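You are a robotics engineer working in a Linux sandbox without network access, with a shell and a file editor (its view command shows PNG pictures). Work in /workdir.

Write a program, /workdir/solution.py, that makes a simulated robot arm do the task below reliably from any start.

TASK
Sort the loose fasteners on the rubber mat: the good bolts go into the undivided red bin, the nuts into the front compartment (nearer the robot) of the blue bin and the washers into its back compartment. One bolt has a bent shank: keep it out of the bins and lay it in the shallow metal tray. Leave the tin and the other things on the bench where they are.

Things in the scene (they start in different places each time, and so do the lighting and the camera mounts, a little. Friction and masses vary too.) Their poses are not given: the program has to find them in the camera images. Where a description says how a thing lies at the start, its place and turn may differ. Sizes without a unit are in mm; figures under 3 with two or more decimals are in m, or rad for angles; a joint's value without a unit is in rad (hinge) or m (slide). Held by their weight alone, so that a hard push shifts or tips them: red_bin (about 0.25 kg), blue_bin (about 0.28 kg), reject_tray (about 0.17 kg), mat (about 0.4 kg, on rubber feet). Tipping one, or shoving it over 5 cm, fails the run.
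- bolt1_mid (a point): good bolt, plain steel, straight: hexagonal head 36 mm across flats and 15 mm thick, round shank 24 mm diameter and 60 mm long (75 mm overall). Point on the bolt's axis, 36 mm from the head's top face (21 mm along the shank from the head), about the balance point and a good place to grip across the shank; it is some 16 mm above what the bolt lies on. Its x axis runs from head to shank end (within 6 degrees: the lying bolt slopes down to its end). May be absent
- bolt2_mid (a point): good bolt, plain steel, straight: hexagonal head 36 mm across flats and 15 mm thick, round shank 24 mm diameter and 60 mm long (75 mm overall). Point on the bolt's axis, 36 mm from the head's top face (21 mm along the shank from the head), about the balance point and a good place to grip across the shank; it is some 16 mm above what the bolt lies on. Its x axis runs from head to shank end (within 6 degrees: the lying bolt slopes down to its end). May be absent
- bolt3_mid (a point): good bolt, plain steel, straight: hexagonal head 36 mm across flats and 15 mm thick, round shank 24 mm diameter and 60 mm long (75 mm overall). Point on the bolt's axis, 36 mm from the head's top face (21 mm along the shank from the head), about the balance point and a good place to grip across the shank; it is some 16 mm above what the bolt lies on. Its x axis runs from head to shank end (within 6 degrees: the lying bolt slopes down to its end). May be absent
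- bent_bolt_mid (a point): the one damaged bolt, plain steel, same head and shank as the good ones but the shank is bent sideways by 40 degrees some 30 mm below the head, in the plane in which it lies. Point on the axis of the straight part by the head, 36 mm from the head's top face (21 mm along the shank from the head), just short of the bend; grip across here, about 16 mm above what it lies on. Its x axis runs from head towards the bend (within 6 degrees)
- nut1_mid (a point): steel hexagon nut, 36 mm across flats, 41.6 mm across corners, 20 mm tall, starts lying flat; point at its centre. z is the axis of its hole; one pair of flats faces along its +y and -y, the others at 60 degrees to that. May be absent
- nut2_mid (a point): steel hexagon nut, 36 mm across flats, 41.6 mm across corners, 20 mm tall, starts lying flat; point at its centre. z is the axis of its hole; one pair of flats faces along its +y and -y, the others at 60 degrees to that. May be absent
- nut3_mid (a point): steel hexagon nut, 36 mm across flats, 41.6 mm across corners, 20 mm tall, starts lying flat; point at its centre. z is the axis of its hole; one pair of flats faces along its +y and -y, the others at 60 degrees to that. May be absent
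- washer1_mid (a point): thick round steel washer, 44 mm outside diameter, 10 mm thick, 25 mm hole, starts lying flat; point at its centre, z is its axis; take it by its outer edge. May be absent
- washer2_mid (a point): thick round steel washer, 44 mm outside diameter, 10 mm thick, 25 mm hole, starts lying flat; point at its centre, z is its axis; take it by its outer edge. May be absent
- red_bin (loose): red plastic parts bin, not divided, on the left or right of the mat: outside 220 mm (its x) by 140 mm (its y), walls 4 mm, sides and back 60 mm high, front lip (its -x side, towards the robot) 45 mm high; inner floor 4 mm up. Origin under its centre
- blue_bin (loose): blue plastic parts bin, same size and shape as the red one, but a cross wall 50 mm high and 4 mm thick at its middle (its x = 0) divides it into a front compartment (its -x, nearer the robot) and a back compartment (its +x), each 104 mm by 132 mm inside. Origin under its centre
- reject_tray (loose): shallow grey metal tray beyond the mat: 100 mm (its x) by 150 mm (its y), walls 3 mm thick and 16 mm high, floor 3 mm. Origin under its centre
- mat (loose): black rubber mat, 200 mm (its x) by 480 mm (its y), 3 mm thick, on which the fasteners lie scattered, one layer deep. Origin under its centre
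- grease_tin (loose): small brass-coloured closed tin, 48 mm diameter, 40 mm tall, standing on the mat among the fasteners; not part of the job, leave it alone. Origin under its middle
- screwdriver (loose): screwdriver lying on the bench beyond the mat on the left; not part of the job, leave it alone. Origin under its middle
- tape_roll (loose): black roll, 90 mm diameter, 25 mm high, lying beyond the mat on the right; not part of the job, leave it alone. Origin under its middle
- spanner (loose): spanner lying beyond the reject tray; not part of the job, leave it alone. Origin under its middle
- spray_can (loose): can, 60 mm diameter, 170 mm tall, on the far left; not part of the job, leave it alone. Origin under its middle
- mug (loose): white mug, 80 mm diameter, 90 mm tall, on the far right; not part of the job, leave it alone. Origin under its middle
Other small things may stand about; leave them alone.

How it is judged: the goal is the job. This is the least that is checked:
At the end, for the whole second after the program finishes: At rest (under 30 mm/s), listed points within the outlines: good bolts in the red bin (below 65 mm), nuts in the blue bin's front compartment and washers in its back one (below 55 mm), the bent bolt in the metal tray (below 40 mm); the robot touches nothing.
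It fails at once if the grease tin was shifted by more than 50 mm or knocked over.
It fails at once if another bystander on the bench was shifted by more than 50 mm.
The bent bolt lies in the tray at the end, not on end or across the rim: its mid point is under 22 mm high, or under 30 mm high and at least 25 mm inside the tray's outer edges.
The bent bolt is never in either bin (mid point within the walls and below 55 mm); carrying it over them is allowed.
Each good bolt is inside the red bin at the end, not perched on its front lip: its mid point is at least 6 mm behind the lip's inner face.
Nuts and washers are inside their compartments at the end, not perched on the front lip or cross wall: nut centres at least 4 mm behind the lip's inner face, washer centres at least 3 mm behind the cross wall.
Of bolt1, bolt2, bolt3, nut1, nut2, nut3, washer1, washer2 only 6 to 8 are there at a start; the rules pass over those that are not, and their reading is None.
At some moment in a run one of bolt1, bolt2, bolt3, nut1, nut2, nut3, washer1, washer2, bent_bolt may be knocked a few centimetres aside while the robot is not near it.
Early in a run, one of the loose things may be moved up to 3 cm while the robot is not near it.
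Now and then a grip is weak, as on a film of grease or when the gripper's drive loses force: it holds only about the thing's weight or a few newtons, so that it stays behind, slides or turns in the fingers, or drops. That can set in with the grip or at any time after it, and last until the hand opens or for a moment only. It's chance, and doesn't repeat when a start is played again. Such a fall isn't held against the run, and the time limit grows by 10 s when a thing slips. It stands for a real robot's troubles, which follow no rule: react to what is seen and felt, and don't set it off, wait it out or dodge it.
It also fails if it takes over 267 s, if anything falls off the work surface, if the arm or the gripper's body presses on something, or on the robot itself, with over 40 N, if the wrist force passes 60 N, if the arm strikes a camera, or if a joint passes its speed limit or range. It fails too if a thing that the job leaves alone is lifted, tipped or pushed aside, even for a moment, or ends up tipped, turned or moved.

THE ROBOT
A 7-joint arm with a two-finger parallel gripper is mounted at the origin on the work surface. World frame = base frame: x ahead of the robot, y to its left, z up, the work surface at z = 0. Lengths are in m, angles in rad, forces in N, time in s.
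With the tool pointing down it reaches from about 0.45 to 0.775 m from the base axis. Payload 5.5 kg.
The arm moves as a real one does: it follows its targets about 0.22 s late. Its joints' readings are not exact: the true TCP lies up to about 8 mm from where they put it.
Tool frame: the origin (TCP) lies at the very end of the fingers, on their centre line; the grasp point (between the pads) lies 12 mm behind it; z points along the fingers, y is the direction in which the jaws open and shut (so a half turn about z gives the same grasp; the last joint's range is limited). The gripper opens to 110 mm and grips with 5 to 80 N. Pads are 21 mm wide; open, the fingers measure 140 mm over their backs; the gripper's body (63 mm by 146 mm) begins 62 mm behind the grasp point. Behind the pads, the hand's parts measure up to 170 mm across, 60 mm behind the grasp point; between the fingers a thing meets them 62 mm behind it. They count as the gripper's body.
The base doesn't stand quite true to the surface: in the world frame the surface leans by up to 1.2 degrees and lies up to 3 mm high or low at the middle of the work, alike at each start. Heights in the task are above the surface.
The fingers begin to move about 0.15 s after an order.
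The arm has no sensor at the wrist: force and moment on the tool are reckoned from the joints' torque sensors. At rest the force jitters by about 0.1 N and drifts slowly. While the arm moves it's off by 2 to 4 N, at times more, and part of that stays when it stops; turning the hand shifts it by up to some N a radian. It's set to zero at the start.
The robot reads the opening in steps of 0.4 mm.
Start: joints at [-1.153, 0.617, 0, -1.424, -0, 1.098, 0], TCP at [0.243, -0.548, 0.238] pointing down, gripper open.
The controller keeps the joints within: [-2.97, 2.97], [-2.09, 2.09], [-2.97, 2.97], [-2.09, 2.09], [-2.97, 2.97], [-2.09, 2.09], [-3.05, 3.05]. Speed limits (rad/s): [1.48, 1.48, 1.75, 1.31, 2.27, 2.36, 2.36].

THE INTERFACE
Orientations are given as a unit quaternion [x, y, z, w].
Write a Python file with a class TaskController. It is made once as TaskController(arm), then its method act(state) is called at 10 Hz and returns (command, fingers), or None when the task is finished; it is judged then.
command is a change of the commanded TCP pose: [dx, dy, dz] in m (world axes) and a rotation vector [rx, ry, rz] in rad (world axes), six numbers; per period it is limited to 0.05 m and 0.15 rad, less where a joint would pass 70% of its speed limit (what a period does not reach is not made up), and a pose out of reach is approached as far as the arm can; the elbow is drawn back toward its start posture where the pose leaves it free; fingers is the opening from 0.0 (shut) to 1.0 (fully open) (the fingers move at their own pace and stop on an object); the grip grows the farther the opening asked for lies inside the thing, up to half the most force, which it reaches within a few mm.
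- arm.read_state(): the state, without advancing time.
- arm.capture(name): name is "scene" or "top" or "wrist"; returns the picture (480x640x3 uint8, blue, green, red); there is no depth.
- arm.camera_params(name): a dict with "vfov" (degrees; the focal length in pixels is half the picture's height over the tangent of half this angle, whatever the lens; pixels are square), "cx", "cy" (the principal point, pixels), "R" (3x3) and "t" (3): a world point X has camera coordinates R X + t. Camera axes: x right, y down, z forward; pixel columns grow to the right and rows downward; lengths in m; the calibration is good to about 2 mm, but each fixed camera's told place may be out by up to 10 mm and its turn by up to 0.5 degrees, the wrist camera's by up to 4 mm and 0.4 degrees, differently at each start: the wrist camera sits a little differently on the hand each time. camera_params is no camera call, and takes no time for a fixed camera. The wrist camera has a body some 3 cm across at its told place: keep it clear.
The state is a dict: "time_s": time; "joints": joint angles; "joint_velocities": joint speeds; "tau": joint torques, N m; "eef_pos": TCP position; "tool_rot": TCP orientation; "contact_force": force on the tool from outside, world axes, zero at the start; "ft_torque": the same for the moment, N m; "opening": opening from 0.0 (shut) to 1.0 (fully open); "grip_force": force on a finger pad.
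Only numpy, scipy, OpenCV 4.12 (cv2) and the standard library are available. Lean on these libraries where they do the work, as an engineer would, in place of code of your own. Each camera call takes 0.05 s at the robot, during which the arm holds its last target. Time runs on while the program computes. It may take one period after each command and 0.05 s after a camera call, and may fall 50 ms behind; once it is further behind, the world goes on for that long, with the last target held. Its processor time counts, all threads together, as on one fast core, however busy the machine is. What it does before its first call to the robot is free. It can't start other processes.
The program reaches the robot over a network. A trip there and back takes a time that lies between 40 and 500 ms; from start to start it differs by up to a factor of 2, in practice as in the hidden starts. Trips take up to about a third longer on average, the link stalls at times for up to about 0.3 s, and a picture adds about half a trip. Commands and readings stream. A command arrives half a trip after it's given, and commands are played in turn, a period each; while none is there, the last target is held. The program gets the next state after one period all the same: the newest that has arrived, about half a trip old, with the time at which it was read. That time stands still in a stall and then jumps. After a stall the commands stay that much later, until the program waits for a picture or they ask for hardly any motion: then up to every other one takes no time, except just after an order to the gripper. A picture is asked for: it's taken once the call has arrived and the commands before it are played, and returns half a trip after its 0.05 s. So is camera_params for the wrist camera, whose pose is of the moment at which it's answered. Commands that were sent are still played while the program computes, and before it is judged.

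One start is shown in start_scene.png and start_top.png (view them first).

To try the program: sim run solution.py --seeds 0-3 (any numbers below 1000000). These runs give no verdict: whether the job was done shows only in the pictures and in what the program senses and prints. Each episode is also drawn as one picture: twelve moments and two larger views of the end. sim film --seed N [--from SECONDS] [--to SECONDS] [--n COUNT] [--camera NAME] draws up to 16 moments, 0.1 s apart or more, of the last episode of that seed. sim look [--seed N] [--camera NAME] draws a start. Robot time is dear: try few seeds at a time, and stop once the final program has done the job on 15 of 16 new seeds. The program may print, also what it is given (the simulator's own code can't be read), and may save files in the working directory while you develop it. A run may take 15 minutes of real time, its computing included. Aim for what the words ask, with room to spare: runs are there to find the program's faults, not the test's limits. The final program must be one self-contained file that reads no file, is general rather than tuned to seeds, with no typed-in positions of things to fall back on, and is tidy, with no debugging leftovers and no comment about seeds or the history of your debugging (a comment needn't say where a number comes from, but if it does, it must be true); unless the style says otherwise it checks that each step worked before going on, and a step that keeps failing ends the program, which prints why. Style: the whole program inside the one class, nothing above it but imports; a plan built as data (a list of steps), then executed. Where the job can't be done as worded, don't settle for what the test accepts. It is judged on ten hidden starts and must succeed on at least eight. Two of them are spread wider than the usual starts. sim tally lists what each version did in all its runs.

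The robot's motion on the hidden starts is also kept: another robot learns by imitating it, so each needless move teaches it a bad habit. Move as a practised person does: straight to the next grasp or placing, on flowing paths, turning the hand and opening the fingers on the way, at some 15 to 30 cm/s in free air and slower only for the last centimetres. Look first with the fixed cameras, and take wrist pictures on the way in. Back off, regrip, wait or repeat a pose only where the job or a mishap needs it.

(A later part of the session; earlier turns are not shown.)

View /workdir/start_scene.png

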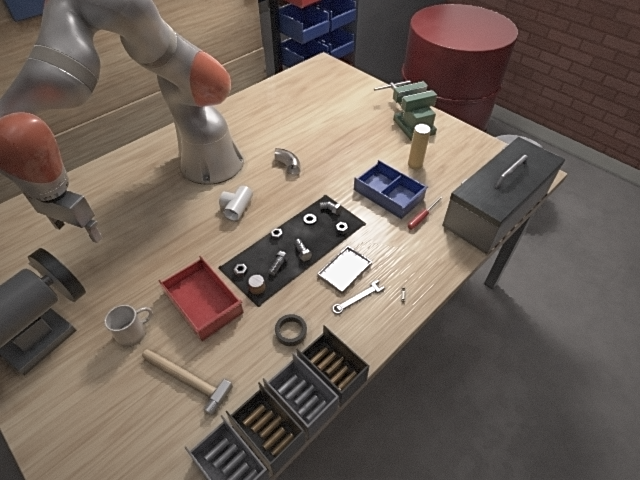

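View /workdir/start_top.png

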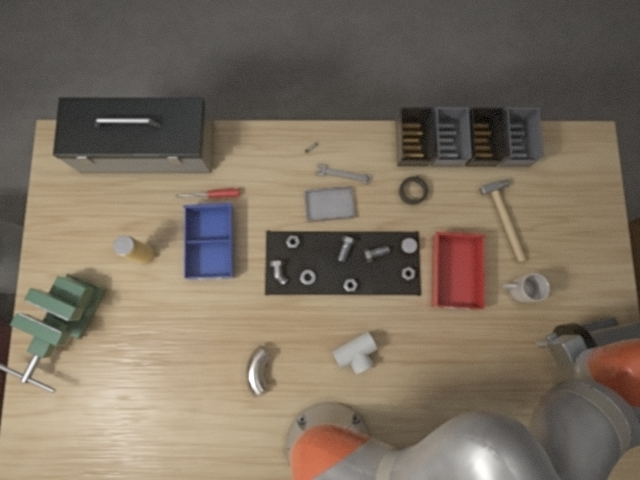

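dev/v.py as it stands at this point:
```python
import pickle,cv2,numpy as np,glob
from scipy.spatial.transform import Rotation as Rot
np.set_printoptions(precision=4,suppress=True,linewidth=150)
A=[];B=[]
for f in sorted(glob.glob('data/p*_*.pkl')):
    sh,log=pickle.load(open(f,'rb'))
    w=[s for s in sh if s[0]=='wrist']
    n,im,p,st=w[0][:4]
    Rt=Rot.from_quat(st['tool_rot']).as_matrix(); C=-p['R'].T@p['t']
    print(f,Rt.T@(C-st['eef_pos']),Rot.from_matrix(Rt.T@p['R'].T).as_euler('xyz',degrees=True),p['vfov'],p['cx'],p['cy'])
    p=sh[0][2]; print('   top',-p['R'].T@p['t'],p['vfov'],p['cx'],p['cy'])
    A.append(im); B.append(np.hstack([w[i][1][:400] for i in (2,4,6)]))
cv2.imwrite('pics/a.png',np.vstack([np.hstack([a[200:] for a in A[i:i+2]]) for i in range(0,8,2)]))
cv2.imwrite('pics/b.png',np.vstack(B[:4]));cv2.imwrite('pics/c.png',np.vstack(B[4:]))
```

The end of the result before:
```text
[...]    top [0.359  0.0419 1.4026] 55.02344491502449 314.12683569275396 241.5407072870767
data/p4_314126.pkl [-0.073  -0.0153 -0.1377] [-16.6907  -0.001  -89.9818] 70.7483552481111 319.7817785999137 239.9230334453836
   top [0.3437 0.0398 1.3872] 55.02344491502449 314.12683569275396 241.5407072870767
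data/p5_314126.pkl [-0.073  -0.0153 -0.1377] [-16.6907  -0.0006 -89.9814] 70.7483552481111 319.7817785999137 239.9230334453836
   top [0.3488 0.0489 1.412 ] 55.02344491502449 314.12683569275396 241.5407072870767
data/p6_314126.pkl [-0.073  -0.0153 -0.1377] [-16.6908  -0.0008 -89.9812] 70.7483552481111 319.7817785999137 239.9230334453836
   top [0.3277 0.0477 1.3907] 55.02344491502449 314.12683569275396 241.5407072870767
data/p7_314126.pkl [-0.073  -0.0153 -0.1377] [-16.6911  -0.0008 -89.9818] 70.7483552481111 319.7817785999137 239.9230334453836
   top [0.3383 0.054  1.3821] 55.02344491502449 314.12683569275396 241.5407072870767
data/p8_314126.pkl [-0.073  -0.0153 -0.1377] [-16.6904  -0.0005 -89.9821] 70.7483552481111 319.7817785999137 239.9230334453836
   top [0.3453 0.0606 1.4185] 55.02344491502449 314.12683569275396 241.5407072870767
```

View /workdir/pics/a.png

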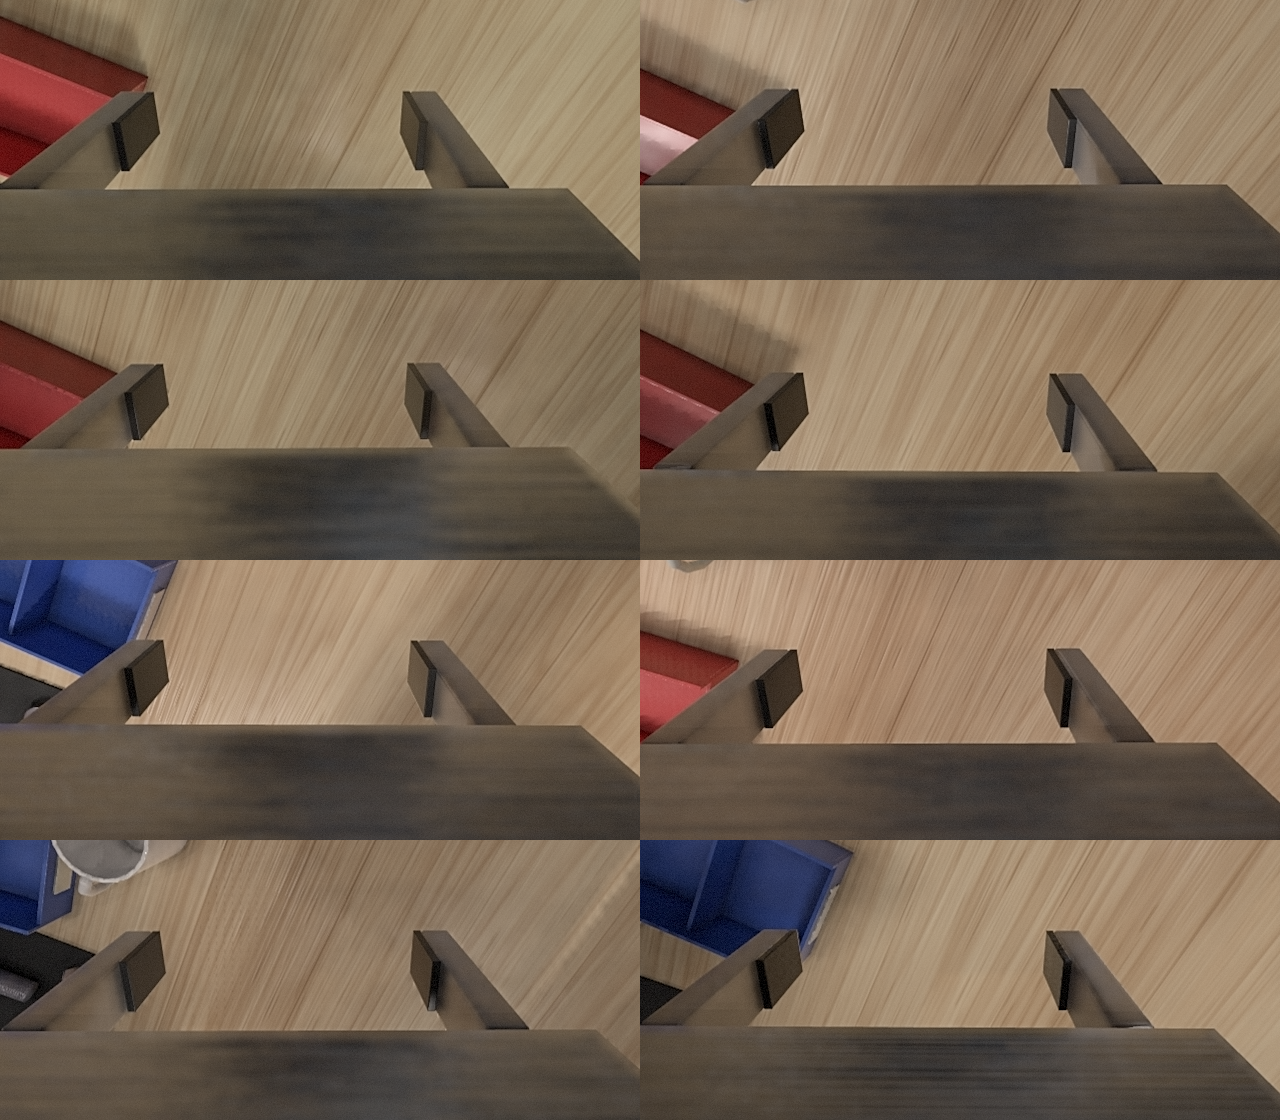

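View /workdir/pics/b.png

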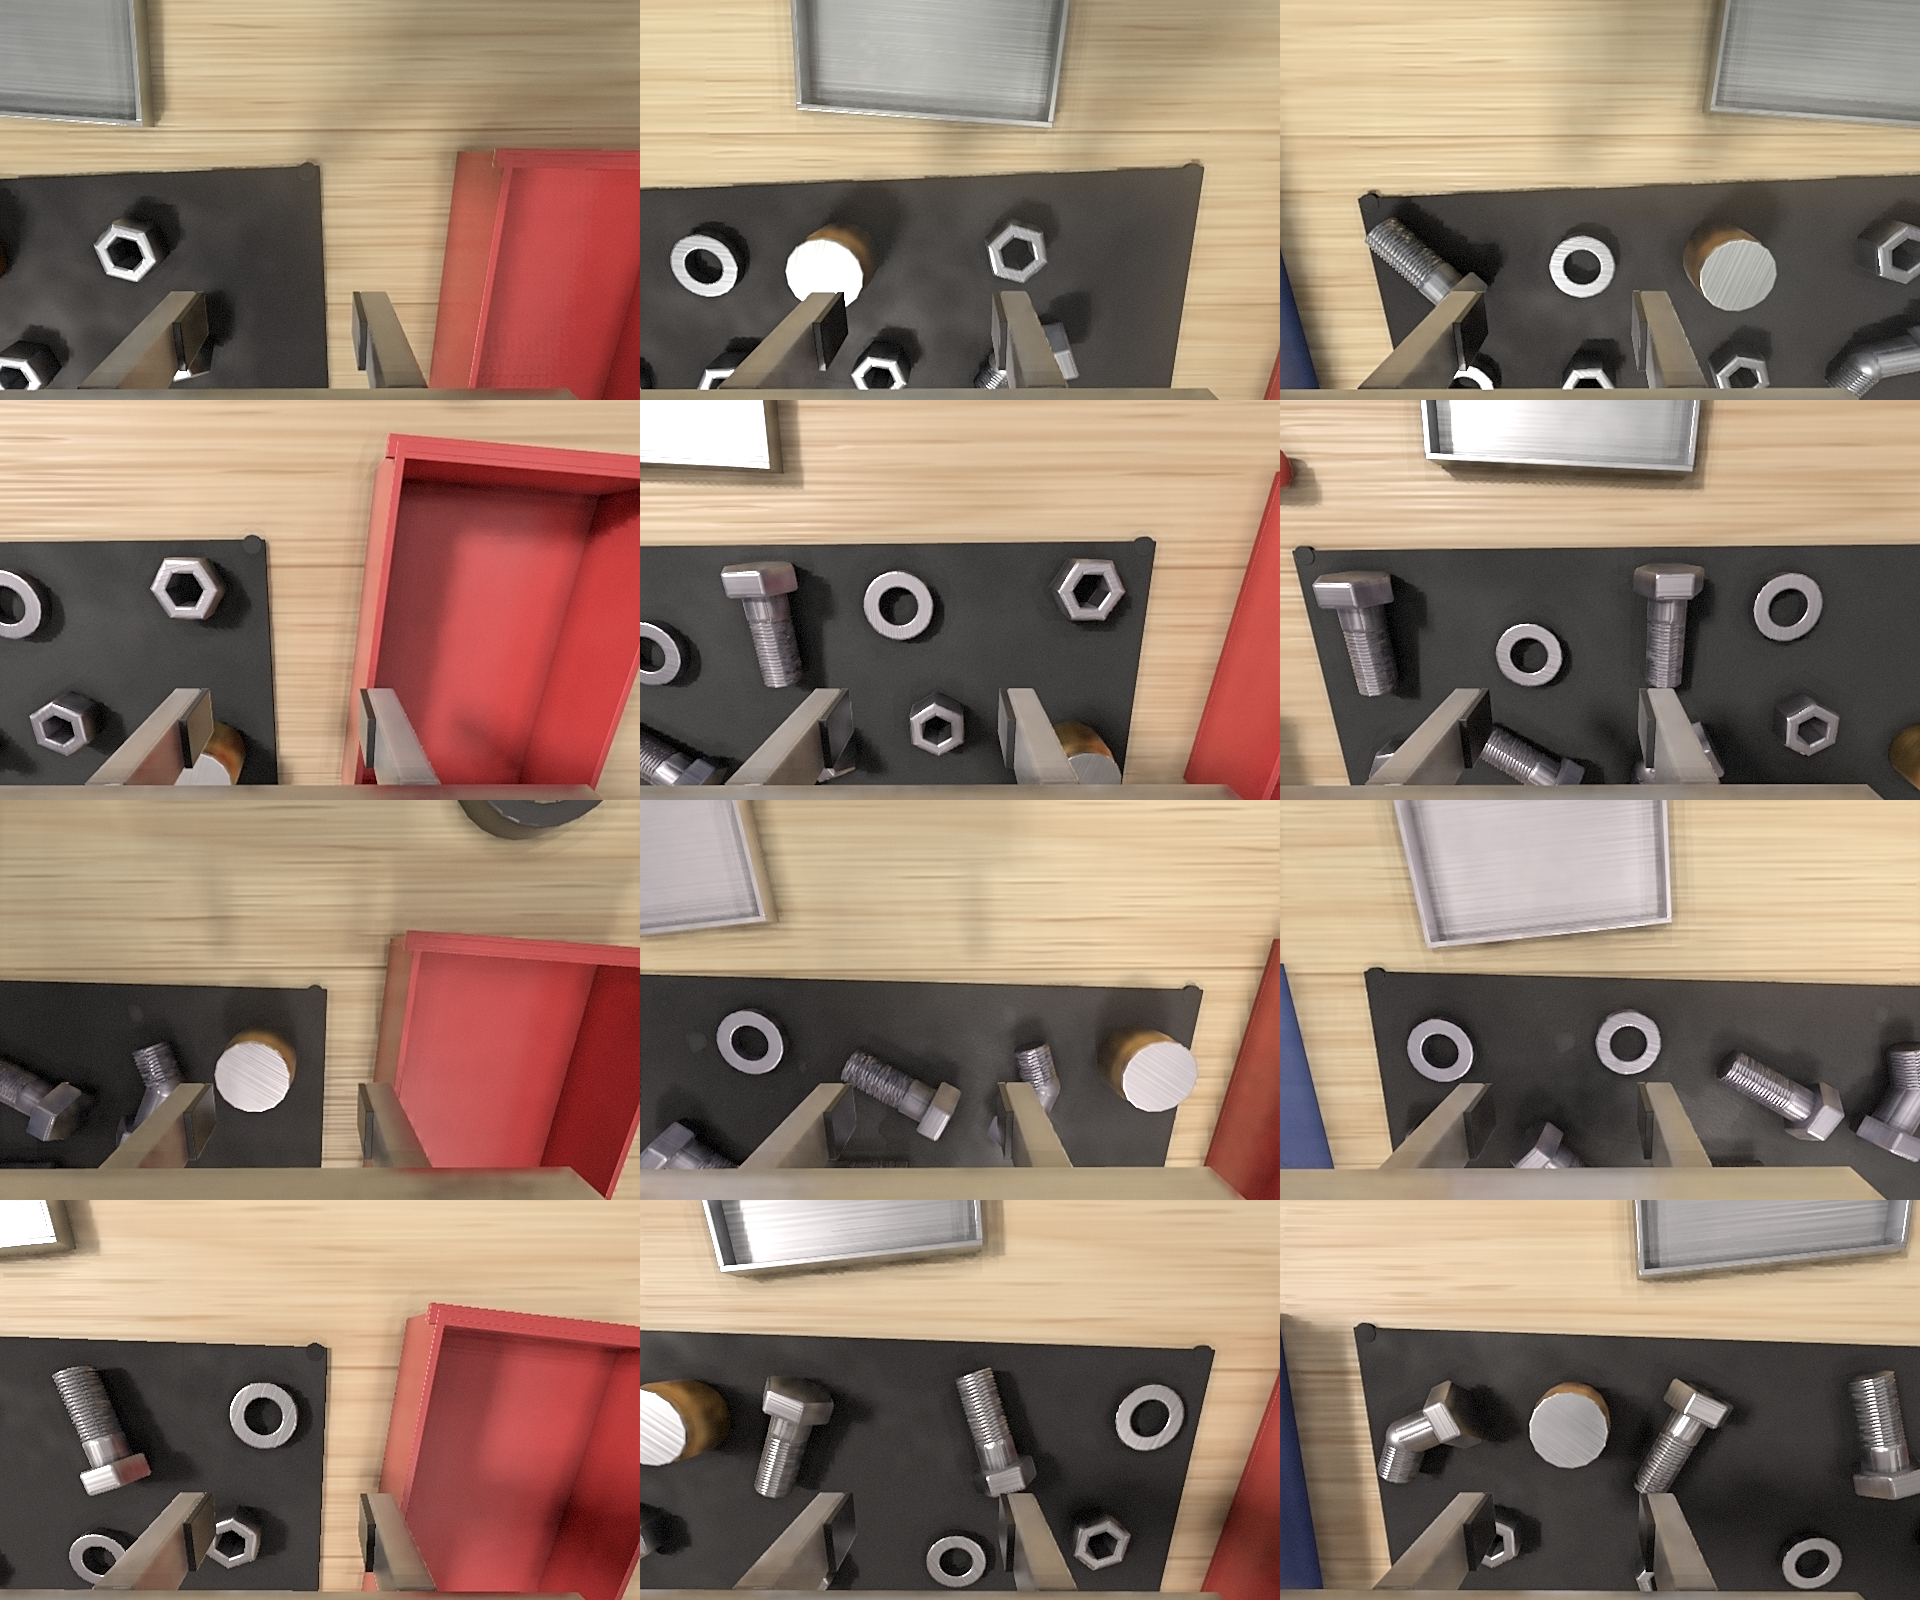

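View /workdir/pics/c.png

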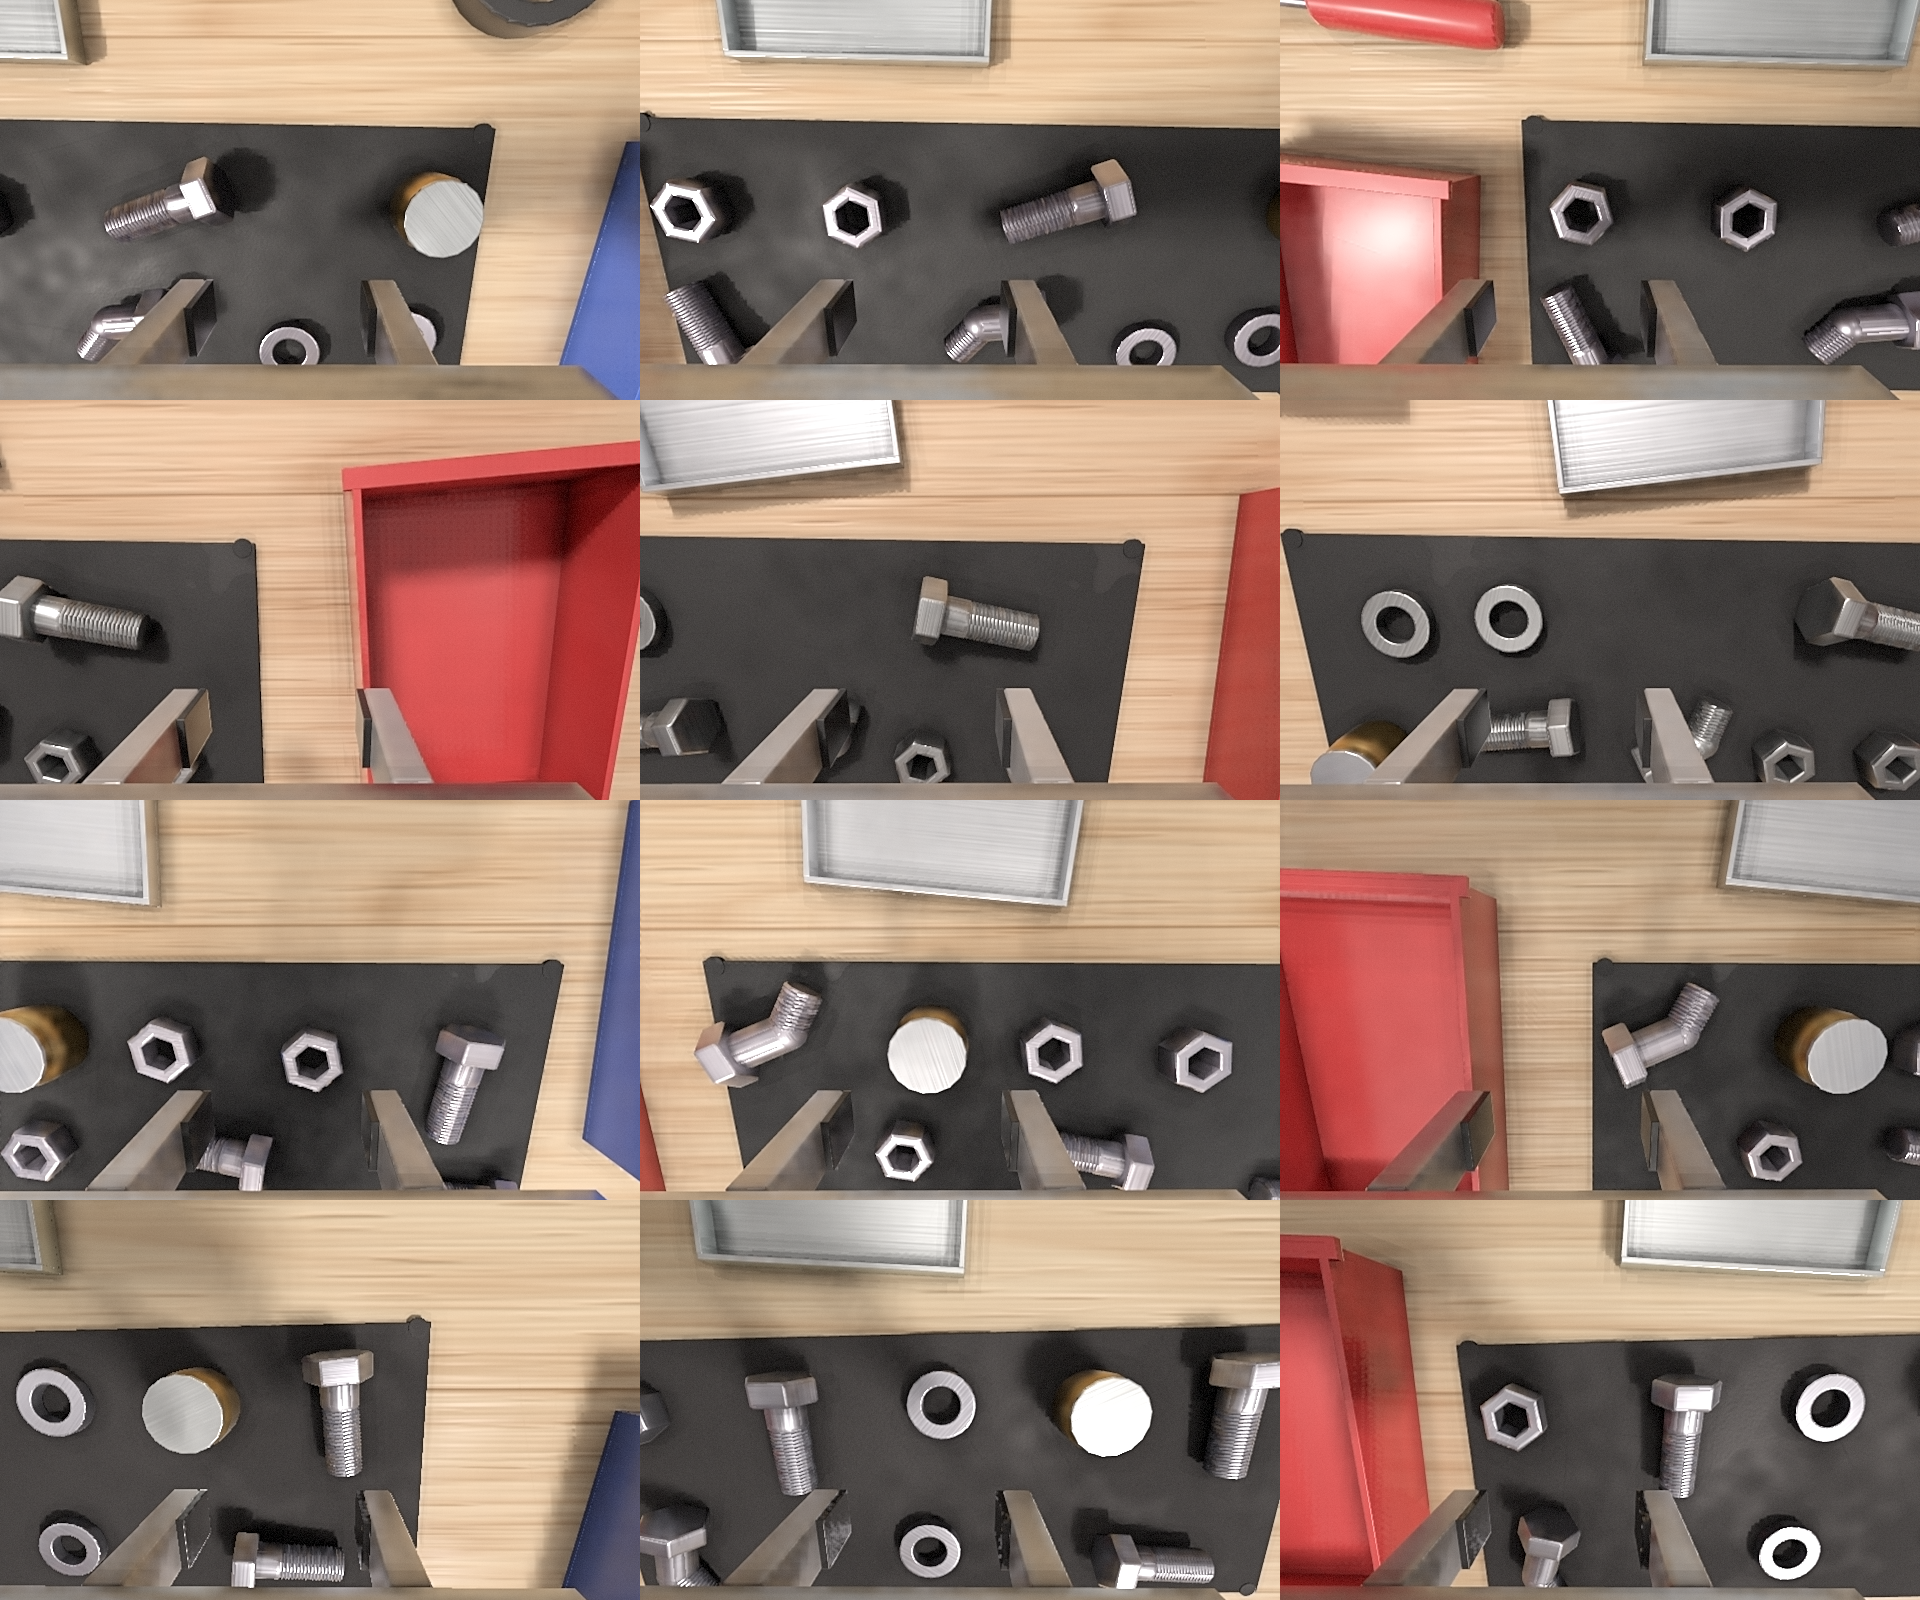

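```bash
cd /workdir; cat > dev/v.py <<'E'
import pickle,cv2,numpy as np,glob
from scipy.spatial.transform import Rotation as Rot
np.set_printoptions(precision=4,suppress=True,linewidth=150)
A=[]
for f in sorted(glob.glob('data/p*_*.pkl'))[:3]:
    sh,log=pickle.load(open(f,'rb'))
    n,im,p,st=sh[2][:4]
    Rt=Rot.from_quat(st['tool_rot']).as_matrix(); F=240/np.tan(np.radians(p['vfov']/2))
    big=cv2.resize(im,None,fx=4,fy=4,interpolation=cv2.INTER_CUBIC)
    def pr(X):
        c=p['R']@(Rt@(np.array(X)/1000)+st['eef_pos'])+p['t']; return tuple(int(v) for v in (np.array([F*c[0]/c[2]+p['cx'],F*c[1]/c[2]+p['cy']])+.5)*4)
    for s in (1,-1):
        P=[(-10.5,s*70,-60),(-10.5,s*70,0),(-10.5,s*55,0),(10.5,s*55,0),(10.5,s*55,-24),(-10.5,s*55,-24),(-10.5,s*55,0)]
        for a,b in zip(P,P[1:]): cv2.line(big,pr(a),pr(b),(0,255,0),1)
    cv2.line(big,pr((-31.5,-73,-74)),pr((-31.5,73,-74)),(0,255,0),1)
    A.append(np.hstack([big[1080:1620,0:800],big[1080:1620,1500:2400]]))
cv2.imwrite('pics/a.png',np.vstack(A))
# straightness of bench edges in the top view
for s in range(1,6):
    im=cv2.imread(f'looks/top_{s}.png').astype(float); d=cv2.GaussianBlur(im[...,2]-im[...,0],(0,0),1)
    P=[]
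    for x in list(range(225,380,4))+list(range(570,600,3))+list(range(38,52,3)):
        col=d[60:170,x]; g=np.gradient(col); k=g.argmax()
        if g[k]>4 and 0<k<108: P.append((x,60+k+(g[k-1]-g[k+1])/(2*(g[k-1]-2*g[k]+g[k+1]))))
    P=np.array(P); c=np.polyfit(P[:,0]-314,P[:,1]-241,2); print(c, 'k1',c[0]*461**2/c[2], np.std(np.polyval(c,P[:,0]-314)-P[:,1]+241))
E
python3 dev/v.py
```

View /workdir/pics/a.png

```text
[  -0.0002   -0.0568 -122.1332] k1 0.29458983136177497 1.8778796261860282
[  -0.       -0.0078 -127.5619] k1 0.0006886771023985241 0.1677996184691751
[   0.        0.0111 -131.273 ] k1 -0.000586220677673648 0.08244379997688979
[   0.       -0.0355 -116.6928] k1 -0.08959509175486058 4.440008219554433
[   0.       -0.0006 -124.1237] k1 -0.0012818834204233105 0.08241267109525677
```

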